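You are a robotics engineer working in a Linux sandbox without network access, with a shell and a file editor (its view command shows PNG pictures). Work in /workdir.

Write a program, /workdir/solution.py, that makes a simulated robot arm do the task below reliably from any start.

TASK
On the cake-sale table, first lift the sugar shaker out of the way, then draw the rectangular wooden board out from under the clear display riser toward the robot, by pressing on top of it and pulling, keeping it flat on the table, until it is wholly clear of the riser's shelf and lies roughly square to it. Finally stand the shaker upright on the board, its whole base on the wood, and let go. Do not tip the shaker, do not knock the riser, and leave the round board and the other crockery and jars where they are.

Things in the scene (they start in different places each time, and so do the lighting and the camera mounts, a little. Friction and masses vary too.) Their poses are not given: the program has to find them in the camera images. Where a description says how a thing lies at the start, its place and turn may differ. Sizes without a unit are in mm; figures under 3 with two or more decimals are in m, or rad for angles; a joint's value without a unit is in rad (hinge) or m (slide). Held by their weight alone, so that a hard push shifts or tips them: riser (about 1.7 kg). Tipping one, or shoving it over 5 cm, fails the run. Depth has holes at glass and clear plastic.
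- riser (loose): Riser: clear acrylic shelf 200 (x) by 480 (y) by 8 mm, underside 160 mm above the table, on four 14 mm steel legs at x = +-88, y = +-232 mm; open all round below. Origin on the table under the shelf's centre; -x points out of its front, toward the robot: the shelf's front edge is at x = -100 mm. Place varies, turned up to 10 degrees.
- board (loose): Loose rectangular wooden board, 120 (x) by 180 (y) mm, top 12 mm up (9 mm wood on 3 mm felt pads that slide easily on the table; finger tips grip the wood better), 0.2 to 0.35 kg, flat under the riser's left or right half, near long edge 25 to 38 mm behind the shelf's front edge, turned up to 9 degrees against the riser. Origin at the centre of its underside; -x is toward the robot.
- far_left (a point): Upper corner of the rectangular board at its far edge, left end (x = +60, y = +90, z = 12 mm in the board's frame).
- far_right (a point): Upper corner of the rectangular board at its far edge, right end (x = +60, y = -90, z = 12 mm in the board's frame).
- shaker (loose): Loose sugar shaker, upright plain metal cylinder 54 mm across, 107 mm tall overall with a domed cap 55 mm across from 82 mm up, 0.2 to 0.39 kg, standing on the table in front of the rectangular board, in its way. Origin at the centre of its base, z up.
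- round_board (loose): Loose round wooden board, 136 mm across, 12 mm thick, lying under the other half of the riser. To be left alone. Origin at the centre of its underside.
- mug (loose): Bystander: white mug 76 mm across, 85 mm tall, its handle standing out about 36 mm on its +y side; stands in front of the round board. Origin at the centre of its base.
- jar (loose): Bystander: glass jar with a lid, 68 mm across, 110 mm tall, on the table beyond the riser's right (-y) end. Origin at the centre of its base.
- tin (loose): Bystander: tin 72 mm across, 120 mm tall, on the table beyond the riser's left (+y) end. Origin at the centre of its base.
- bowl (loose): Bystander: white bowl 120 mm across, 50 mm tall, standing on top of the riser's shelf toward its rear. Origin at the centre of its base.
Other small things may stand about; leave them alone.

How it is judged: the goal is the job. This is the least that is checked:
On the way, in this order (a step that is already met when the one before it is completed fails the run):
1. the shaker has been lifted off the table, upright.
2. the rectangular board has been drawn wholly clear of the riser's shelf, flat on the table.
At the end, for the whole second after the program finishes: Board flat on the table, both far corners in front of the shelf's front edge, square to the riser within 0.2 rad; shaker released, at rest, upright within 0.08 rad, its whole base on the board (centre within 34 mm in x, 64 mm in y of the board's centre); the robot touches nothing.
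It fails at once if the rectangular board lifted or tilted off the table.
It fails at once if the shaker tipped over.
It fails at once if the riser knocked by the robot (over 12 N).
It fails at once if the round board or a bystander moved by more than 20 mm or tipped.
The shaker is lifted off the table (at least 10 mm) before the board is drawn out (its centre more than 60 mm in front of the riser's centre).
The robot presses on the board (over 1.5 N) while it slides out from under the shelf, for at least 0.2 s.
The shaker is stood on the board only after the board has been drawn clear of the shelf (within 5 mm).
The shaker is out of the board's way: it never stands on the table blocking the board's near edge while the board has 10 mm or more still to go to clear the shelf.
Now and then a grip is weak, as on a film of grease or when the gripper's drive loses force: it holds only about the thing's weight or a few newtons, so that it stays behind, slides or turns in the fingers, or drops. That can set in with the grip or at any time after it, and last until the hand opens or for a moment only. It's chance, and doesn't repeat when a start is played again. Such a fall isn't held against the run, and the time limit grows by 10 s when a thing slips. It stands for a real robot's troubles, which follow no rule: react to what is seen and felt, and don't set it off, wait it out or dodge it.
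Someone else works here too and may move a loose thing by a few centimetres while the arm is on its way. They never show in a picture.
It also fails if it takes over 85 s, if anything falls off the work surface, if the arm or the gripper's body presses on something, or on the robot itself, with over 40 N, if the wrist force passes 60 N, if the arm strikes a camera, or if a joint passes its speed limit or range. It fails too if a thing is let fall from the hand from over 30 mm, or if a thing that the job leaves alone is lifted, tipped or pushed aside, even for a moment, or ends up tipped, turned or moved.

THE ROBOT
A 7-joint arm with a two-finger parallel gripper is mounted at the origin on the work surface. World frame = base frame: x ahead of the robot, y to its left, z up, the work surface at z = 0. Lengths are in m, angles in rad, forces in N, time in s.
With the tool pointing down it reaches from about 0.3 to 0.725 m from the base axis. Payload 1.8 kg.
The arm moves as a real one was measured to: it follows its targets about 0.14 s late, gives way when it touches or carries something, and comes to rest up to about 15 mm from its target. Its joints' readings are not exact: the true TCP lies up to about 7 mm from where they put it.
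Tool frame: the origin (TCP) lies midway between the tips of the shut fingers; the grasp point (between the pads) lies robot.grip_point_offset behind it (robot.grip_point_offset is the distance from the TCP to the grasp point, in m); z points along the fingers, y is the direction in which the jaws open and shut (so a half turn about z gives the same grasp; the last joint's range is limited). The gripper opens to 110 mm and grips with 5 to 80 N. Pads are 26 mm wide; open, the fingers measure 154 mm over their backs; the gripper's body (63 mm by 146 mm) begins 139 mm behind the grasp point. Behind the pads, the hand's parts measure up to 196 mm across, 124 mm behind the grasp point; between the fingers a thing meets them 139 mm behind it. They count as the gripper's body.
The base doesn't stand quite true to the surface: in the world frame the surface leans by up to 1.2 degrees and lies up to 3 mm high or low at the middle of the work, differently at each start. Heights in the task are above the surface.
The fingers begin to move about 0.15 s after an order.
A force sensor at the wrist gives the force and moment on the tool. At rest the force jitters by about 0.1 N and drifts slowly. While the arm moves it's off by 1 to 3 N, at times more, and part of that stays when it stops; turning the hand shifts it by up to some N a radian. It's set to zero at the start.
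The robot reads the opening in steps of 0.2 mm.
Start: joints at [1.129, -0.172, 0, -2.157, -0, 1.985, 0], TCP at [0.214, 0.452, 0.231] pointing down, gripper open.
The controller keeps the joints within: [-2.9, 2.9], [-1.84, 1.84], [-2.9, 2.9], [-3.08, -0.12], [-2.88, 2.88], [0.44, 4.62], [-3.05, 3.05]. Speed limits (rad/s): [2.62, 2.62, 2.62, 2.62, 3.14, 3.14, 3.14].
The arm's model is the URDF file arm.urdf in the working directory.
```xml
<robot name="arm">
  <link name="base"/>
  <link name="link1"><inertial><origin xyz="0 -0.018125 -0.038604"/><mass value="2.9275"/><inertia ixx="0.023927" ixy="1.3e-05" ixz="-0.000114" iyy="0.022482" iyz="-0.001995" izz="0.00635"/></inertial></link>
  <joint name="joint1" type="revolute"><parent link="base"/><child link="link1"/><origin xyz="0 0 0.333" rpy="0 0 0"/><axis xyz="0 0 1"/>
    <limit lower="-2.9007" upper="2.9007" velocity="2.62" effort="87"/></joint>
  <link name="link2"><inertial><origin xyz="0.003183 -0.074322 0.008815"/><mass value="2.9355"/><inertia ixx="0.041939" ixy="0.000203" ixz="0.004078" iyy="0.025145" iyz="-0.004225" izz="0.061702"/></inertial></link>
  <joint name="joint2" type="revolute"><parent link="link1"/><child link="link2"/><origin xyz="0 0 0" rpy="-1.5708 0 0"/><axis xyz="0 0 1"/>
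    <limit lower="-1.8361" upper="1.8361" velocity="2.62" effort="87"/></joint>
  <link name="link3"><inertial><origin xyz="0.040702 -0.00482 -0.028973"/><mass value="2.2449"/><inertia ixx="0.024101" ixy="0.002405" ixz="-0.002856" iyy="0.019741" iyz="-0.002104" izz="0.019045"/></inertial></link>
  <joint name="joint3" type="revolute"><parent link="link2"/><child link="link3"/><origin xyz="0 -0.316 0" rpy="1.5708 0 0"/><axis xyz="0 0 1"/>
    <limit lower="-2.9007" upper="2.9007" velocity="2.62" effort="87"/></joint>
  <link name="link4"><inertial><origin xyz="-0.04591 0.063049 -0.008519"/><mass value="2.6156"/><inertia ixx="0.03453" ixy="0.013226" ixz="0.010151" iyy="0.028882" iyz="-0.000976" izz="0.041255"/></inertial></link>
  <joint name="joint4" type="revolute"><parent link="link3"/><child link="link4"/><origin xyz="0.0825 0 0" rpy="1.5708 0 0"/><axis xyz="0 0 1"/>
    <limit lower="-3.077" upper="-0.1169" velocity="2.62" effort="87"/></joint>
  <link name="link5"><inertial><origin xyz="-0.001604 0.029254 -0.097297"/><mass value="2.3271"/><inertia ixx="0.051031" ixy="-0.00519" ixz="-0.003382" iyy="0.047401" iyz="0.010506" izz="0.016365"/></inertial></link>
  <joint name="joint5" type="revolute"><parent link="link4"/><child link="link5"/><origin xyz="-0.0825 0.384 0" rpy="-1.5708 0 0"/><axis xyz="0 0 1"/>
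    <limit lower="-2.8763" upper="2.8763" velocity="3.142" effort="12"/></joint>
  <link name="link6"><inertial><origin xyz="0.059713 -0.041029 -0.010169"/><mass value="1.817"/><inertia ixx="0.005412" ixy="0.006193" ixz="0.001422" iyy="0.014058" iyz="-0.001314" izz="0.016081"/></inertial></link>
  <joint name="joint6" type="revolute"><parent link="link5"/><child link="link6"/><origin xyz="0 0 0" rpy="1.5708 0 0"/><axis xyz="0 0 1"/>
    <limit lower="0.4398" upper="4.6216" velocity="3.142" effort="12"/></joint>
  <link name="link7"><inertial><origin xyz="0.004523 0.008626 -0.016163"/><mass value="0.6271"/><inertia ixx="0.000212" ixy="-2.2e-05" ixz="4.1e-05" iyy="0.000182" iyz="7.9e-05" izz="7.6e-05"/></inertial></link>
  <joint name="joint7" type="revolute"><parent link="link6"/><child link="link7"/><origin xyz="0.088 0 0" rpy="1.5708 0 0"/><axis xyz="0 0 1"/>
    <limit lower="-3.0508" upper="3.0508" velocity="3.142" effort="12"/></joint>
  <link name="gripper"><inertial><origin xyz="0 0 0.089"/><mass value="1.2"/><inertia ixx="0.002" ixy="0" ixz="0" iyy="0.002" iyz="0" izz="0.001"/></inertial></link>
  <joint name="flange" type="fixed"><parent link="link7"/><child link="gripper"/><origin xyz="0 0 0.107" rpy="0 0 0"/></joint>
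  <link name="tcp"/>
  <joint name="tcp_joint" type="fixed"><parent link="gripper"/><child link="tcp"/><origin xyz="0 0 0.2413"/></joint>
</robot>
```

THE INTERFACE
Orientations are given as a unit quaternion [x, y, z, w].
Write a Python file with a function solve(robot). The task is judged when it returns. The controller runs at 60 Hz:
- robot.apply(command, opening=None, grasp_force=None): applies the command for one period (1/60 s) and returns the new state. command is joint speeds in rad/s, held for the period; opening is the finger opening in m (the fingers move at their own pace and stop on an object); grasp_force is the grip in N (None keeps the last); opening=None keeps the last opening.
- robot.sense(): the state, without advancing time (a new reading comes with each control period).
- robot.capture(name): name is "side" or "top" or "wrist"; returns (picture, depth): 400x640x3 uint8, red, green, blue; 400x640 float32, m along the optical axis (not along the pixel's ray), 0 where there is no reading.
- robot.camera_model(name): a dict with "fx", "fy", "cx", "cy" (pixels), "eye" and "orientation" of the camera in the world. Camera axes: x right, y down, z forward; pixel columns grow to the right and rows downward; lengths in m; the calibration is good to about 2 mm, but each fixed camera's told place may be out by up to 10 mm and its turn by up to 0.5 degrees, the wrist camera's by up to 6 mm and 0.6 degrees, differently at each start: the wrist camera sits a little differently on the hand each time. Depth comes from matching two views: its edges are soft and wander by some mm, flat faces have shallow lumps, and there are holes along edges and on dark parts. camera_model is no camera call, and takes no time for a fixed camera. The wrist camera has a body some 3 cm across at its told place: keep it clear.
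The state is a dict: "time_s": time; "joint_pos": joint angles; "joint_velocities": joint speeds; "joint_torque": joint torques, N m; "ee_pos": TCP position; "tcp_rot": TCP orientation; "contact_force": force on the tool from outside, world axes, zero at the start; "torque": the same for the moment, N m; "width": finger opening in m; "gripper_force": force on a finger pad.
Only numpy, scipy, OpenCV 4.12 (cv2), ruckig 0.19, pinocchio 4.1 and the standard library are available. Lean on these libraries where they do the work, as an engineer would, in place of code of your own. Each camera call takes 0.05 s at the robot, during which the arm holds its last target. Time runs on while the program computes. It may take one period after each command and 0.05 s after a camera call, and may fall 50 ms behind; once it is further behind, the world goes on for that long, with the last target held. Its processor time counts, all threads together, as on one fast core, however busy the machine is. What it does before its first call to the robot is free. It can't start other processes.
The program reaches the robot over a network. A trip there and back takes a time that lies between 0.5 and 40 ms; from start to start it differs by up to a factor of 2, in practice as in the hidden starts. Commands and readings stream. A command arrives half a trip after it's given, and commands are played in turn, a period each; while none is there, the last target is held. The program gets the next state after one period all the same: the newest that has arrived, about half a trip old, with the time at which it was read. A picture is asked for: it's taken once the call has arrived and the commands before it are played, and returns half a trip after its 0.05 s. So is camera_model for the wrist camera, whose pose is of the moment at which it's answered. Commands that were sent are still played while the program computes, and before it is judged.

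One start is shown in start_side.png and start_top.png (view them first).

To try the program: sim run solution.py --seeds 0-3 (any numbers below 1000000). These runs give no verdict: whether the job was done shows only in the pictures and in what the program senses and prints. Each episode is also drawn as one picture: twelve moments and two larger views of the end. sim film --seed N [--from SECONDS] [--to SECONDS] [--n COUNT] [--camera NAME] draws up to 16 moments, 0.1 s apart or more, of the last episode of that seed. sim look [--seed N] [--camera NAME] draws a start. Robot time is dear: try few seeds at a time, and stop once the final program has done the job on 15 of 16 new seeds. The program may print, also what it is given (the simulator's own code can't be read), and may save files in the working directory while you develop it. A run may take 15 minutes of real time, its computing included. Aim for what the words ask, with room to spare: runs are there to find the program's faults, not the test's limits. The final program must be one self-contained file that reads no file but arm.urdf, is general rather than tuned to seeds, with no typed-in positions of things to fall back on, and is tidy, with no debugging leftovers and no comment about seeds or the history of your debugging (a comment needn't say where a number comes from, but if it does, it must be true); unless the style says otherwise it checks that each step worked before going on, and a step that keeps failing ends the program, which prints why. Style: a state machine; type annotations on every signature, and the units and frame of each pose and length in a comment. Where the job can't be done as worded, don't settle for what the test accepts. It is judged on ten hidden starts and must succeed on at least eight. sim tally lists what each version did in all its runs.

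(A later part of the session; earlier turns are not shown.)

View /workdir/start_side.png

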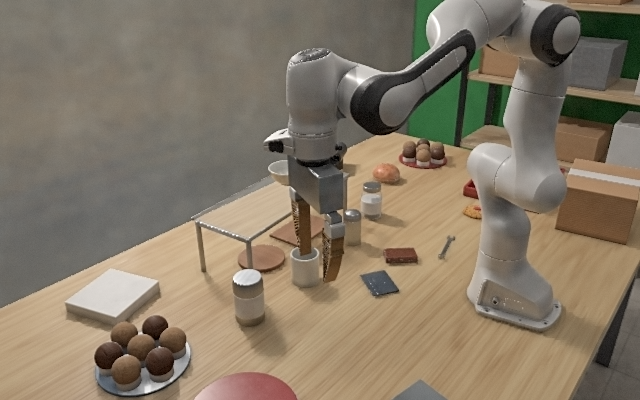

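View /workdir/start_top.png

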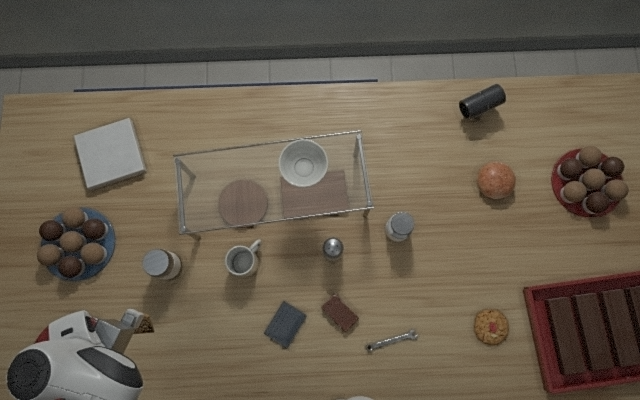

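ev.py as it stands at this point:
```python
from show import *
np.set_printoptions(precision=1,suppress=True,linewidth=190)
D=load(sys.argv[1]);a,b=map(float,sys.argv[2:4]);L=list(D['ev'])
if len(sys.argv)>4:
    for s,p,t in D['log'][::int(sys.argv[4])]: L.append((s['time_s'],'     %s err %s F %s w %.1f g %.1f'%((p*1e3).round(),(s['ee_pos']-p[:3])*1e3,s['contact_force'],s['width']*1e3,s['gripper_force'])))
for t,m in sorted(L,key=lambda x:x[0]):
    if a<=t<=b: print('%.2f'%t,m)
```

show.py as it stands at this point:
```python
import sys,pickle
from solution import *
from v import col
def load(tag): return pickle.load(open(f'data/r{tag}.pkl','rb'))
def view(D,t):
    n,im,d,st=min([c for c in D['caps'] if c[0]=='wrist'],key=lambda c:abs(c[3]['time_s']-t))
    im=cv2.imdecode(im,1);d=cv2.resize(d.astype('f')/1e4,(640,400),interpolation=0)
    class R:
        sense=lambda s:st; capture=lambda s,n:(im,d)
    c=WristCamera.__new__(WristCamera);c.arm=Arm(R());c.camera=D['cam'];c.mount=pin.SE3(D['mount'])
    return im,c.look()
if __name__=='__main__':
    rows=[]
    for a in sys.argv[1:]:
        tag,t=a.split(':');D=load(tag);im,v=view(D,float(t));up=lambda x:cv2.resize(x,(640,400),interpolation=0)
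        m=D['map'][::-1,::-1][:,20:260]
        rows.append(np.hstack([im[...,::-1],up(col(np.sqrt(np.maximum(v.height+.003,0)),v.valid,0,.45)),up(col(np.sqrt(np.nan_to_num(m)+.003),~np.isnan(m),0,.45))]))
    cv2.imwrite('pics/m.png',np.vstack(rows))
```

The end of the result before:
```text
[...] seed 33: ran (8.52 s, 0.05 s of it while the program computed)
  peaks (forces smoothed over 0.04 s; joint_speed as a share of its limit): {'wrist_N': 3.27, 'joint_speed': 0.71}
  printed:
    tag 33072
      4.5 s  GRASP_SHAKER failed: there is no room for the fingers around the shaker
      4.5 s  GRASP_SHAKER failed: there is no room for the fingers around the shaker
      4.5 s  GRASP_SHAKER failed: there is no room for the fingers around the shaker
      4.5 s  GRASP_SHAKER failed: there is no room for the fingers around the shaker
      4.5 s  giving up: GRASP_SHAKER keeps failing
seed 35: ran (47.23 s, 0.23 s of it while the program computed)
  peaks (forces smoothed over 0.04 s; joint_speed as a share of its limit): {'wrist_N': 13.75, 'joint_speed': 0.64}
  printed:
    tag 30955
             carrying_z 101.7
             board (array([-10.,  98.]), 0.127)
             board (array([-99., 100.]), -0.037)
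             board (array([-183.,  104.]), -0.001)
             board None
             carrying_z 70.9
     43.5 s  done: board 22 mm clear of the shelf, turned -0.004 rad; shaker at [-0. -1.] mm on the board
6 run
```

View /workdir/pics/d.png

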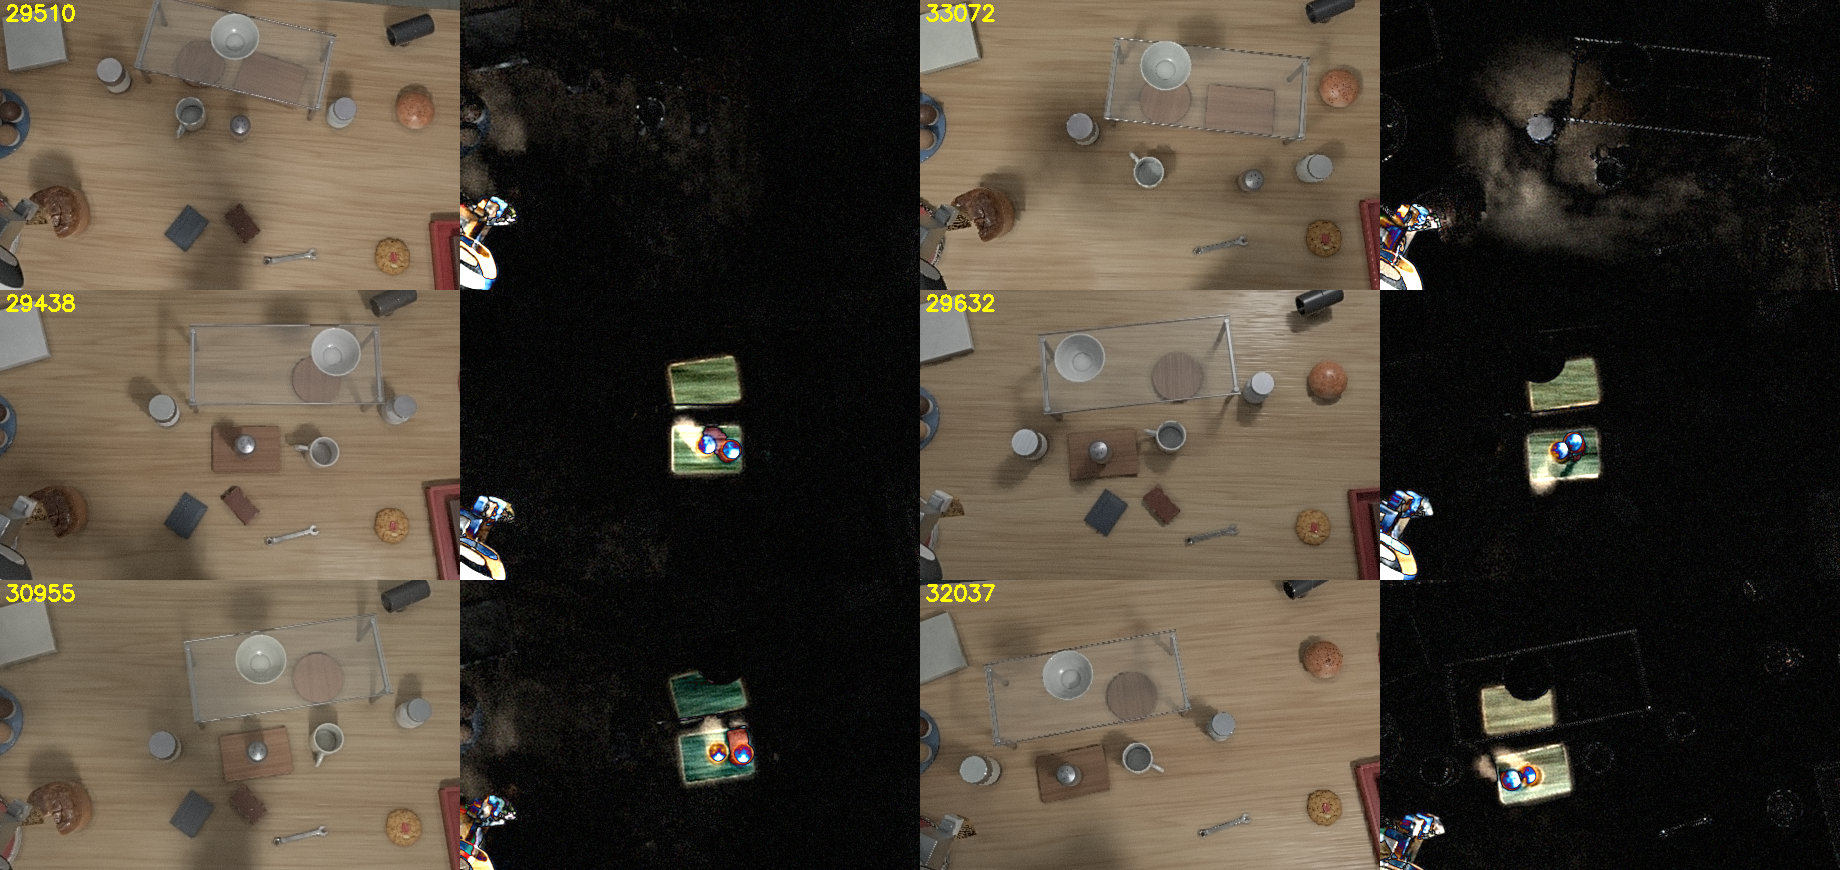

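```bash
cd /workdir; python3 ev.py 29632 17 40 | grep -v in_hand; python3 ev.py 29632 18 22.5 12; python3 ev.py 32037 34.8 36.6 5; python3 ev.py 30955 0 9 | grep -v in_hand; python3 show.py 29510:4.8 33072:4.5 29632:21.4 30955:4.3
```

View /workdir/pics/m.png

```text
20.57 board (array([ 1., 94.]), 0.038) d[-0.  0.] w=0.04 riser [627.  68.] 0.128
20.88 board (array([ 5., 96.]), 0.085) d[-0.  1.] w=0.04 riser [627.  68.] 0.128
21.18 board (array([  6., 102.]), -0.228) d[-0.  7.] w=0.04 riser [627.  68.] 0.128
21.48 board (array([  4., 128.]), -0.024) d[-0. 33.] w=0.04 riser [627.  68.] 0.128
22.19 PULL_BOARD failed: the board does not keep its place under the finger tips
22.19 CHECK_BOARD
24.02 board (array([ 4., 96.]), 0.065) d[  0. -32.] w=0.06 riser [627.  68.] 0.127
24.02 PULL_BOARD
24.02 plan_stroke [-91.8 107.8]
24.02 choose_contact [-35.   0.]
28.11 board (array([ 7., 95.]), 0.069) d[ 0. -0.] w=0.04 riser [627.  68.] 0.127
28.41 board (array([11., 96.]), 0.019) d[0. 0.] w=0.04 riser [627.  68.] 0.127
28.71 board None w=0.04 riser [627.  68.] 0.127
29.01 board None w=0.04 riser [627.  68.] 0.127
29.31 board (array([  5., 127.]), -0.032) d[-0. 32.] w=0.04 riser [627.  68.] 0.127
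30.18 PULL_BOARD failed: the board does not keep its place under the finger tips
30.18 CHECK_BOARD
31.19 board (array([ 0., 96.]), 0.054) d[ -6. -31.] w=0.06 riser [625.  68.] 0.129
31.19 PULL_BOARD
31.19 plan_stroke [-93.9 108.3]
31.19 choose_contact [-35.   0.]
35.04 board (array([ 1., 95.]), 0.065) d[ 0. -1.] w=0.04 riser [625.  68.] 0.129
35.34 board (array([ 6., 96.]), 0.058) d[ 0. -1.] w=0.04 riser [625.  68.] 0.129
35.64 board (array([ 8., 98.]), 0.113) d[0. 1.] w=0.04 riser [625.  68.] 0.129
35.94 board (array([ 7., 99.]), 0.13) d[0. 2.] w=0.04 riser [625.  68.] 0.129
36.25 board None w=0.04 riser [625.  68.] 0.129
36.55 board (array([-15.,  95.]), 0.048) d[-0. -1.] w=0.04 riser [625.  68.] 0.129
36.85 board (array([-37.,  96.]), 0.016) d[ 0. -1.] w=0.04 riser [625.  68.] 0.129
37.15 board (array([-58.,  98.]), 0.018) d[-0. -1.] w=0.04 riser [625.  68.] 0.129
37.45 board (array([-82., 100.]), 0.023) d[ 0. -0.] w=0.04 riser [625.  68.] 0.129
38.27 CHECK_BOARD
39.18 board (array([-102.,   99.]), 0.03) d[-14.  -1.] w=0.06 riser [628.  68.] 0.128
39.18 PULL_BOARD
39.18 plan_stroke [-188.   116.8]
39.18 choose_contact [-27.6  -3.2]
18.16      [588. 155.  43. 128. 872.] err [ 1.5 -2.  -6.4] F [ 0.4  0.2 -0.3] w 0.4 g 0.0
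18.36      [588. 155.  43. 128. 872.] err [ 2.3 -1.7 -4.7] F [-0.1 -0.1 -0.8] w 0.4 g 0.0
18.56      [588. 155.  43. 128. 872.] err [ 3.6 -0.5 -1.5] F [ 0.1  0.5 -0.6] w 0.4 g 0.0
18.76      [588. 155.  41. 128. 872.] err [4.4 0.7 3.1] F [0.2 0.3 0.5] w 0.4 g 0.0
18.96      [588. 155.  37. 128. 872.] err [3.5 0.8 6.9] F [-0.  -0.  -0.2] w 0.4 g 0.0
19.16      [588. 155.  32. 128. 872.] err [0.8 0.1 9.2] F [-0.3 -0.2  0.2] w 0.4 g 0.0
19.36      [588. 155.  28. 128. 872.] err [-1.1 -0.3 12.2] F [ 0.1 -0.  -0.1] w 0.4 g 0.0
19.56      [588. 155.  24. 128. 872.] err [-2.1 -0.5 14.7] F [-0.1  0.3  0.3] w 0.4 g 0.0
19.76      [588. 155.  19. 128. 872.] err [-4.3 -1.2 14.5] F [ 0.2  0.1 -0. ] w 0.4 g 0.0
19.96      [588. 155.  15. 128. 872.] err [-6.1 -1.6 14. ] F [-0.  -0.2  0.4] w 0.4 g 0.0
20.16      [588. 155.  10. 128. 872.] err [-3.8 -1.  14.6] F [0.  0.1 0.2] w 0.4 g 0.0
20.36      [588. 155.   6. 128. 872.] err [-0.3 -0.  16.1] F [-0.9 -0.1  2. ] w 0.4 g 1.0
20.57 board (array([ 1., 94.]), 0.038) d[-0.  0.] w=0.04 riser [627.  68.] 0.128
20.61      [588. 155.   2. 128. 848.] err [ 1.6  0.5 19.9] F [-1.7 -0.3  4.2] w 0.4 g 1.9
20.81      [588. 155.  -0. 128. 830.] err [ 5.3  1.5 21.1] F [-2.8 -0.2  6.8] w 0.4 g 3.6
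20.88 board (array([ 5., 96.]), 0.085) d[-0.  1.] w=0.04 riser [627.  68.] 0.128
21.06      [588. 155.  -2. 128. 829.] err [ 7.5  2.  22.5] F [-2.1 -0.4  7.4] w 0.4 g 3.7
21.18 board (array([  6., 102.]), -0.228) d[-0.  7.] w=0.04 riser [627.  68.] 0.128
21.31      [585. 155.  -3. 125. 815.] err [10.7  1.9 23.6] F [-1.3  0.1  7.8] w 0.4 g 3.8
21.48 board (array([  4., 128.]), -0.024) d[-0. 33.] w=0.04 riser [627.  68.] 0.128
21.56      [595. 157.   2. 123. 799.] err [ 0.1 -0.1 18.3] F [0.7 0.2 5.9] w 0.4 g 3.4
21.76      [595. 157.  16. 123. 799.] err [ 0.3 -0.1  5.5] F [0.9 0.9 1.9] w 0.4 g 1.0
21.96      [595. 157.  30. 123. 799.] err [-1.1 -0.9 -6.3] F [ 0.   0.2 -0.6] w 0.4 g 0.0
22.16      [595. 157.  36. 123. 799.] err [-2.7 -1.8 -3.1] F [ 0.1 -0.3 -0.7] w 0.4 g 0.0
22.19 PULL_BOARD failed: the board does not keep its place under the finger tips
22.19 CHECK_BOARD
22.36      [589. 160.  37. 124. 784.] err [ 2.1 -4.3  0.2] F [ 0.4 -0.4  0.5] w 2.1 g 0.0
34.80      [249. 454.  48.  98.  -0.] err [0.2 0.9 1. ] F [-0.6  1.3 -0. ] w 57.9 g 0.0
34.88      [249. 454.  48.  98.  -0.] err [0.1 0.9 0.9] F [-0.8  1.9  0.3] w 52.6 g 3.6
34.97      [249. 454.  48.  98.  -0.] err [0.1 1.  0.9] F [-0.2  0.8  0.9] w 50.9 g 45.4
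35.05      [249. 454.  48.  98.  -0.] err [0.1 1.  0.9] F [-0.3  1.5 -0.3] w 50.5 g 26.1
35.15 shaker_in_hand [  0.2   1.  -63.4]
35.15 CARRY_SHAKER
35.15 grasp_pose [378.8 251.5  58.8  97.7   0. ]
35.15 carrying_z 76.8
35.18      [249. 454.  48.  98.  -0.] err [0.1 1.  0.7] F [-0.4  1.4 -0.1] w 52.2 g 5.9
35.27      [249. 454.  50.  98.  -0.] err [ 0.1  1.  -0.9] F [ 0.1  1.3 -0.1] w 52.2 g 5.8
35.35      [249. 454.  54.  98.  -0.] err [ 0.1  1.  -4.6] F [-0.1  1.3  0.2] w 52.2 g 5.8
35.45 shaker_in_hand [  0.4   0.9 -63.6]
35.48      [249. 454.  59.  98.  -0.] err [  0.1   1.  -10.4] F [-0.2  1.2 -0.9] w 52.2 g 5.8
35.57      [249. 454.  66.  98.  -0.] err [  0.2   1.2 -16.6] F [ 0.1  1.2 -2. ] w 52.2 g 6.0
35.65      [249. 454.  72.  98.  -0.] err [  0.    1.  -19.8] F [-0.7  0.2 -1.6] w 52.2 g 5.8
35.75 shaker_in_hand [  0.3   1.  -57.6]
35.78      [249. 454.  75.  98.  -0.] err [ -0.    0.9 -13.4] F [ 0.4  1.  -0.4] w 52.6 g 5.8
35.87      [249. 454.  77.  98.  -0.] err [-0.1  0.9 -8. ] F [-0.   0.4 -0.9] w 52.4 g 5.8
35.95      [249. 454.  77.  98.  -0.] err [-0.1  0.9 -2.6] F [ 0.1  0.6 -1.3] w 52.4 g 5.8
36.03      [249. 454.  77.  98.  -0.] err [-0.2  0.8  0.6] F [-0.3  1.6  0.1] w 52.4 g 5.8
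36.10 shaker_in_hand [  0.8   0.5 -35.2]
36.10 CARRY_SHAKER failed: the shaker slipped by 28 mm in the fingers
36.10 RELEASE_SHAKER
36.17      [249. 454.  77.  98.  -0.] err [-0.4  0.3  1.6] F [-0.1  1.7 -0.2] w 52.4 g 5.8
36.25      [249. 454.  77.  98.  -0.] err [-0.5  0.2  1.5] F [-0.1  1.8  0.2] w 52.4 g 5.8
36.33      [249. 454.  76.  98.  -0.] err [-0.5  0.1  2.2] F [-0.3  1.9  0.4] w 52.4 g 5.8
36.42      [249. 454.  74.  98.  -0.] err [-0.6 -0.1  4. ] F [-0.2  1.9  0.3] w 52.4 g 5.8
36.50      [249. 454.  72.  98.  -0.] err [-0.7 -0.3  5.8] F [-0.3  1.8 -0.1] w 52.4 g 5.8
36.58      [249. 454.  71.  98.  -0.] err [-0.8 -0.3  7.6] F [-0.3  1.7  0.2] w 52.4 g 5.8
0.00 LOCATE
0.15 SURVEY
2.73 GRASP_SHAKER
2.73 grasp_pose [423.  -85.1  38.4 -97.5   0. ]
4.12 grasp_pose [423.8 -89.8  41.7 -99.4   0. ]
6.71 CARRY_SHAKER
6.71 parking_place [ 245. -255.]
6.71 grasp_pose [ 245.  -255.    36.8  162.4    0. ]
6.71 carrying_z 101.7
```

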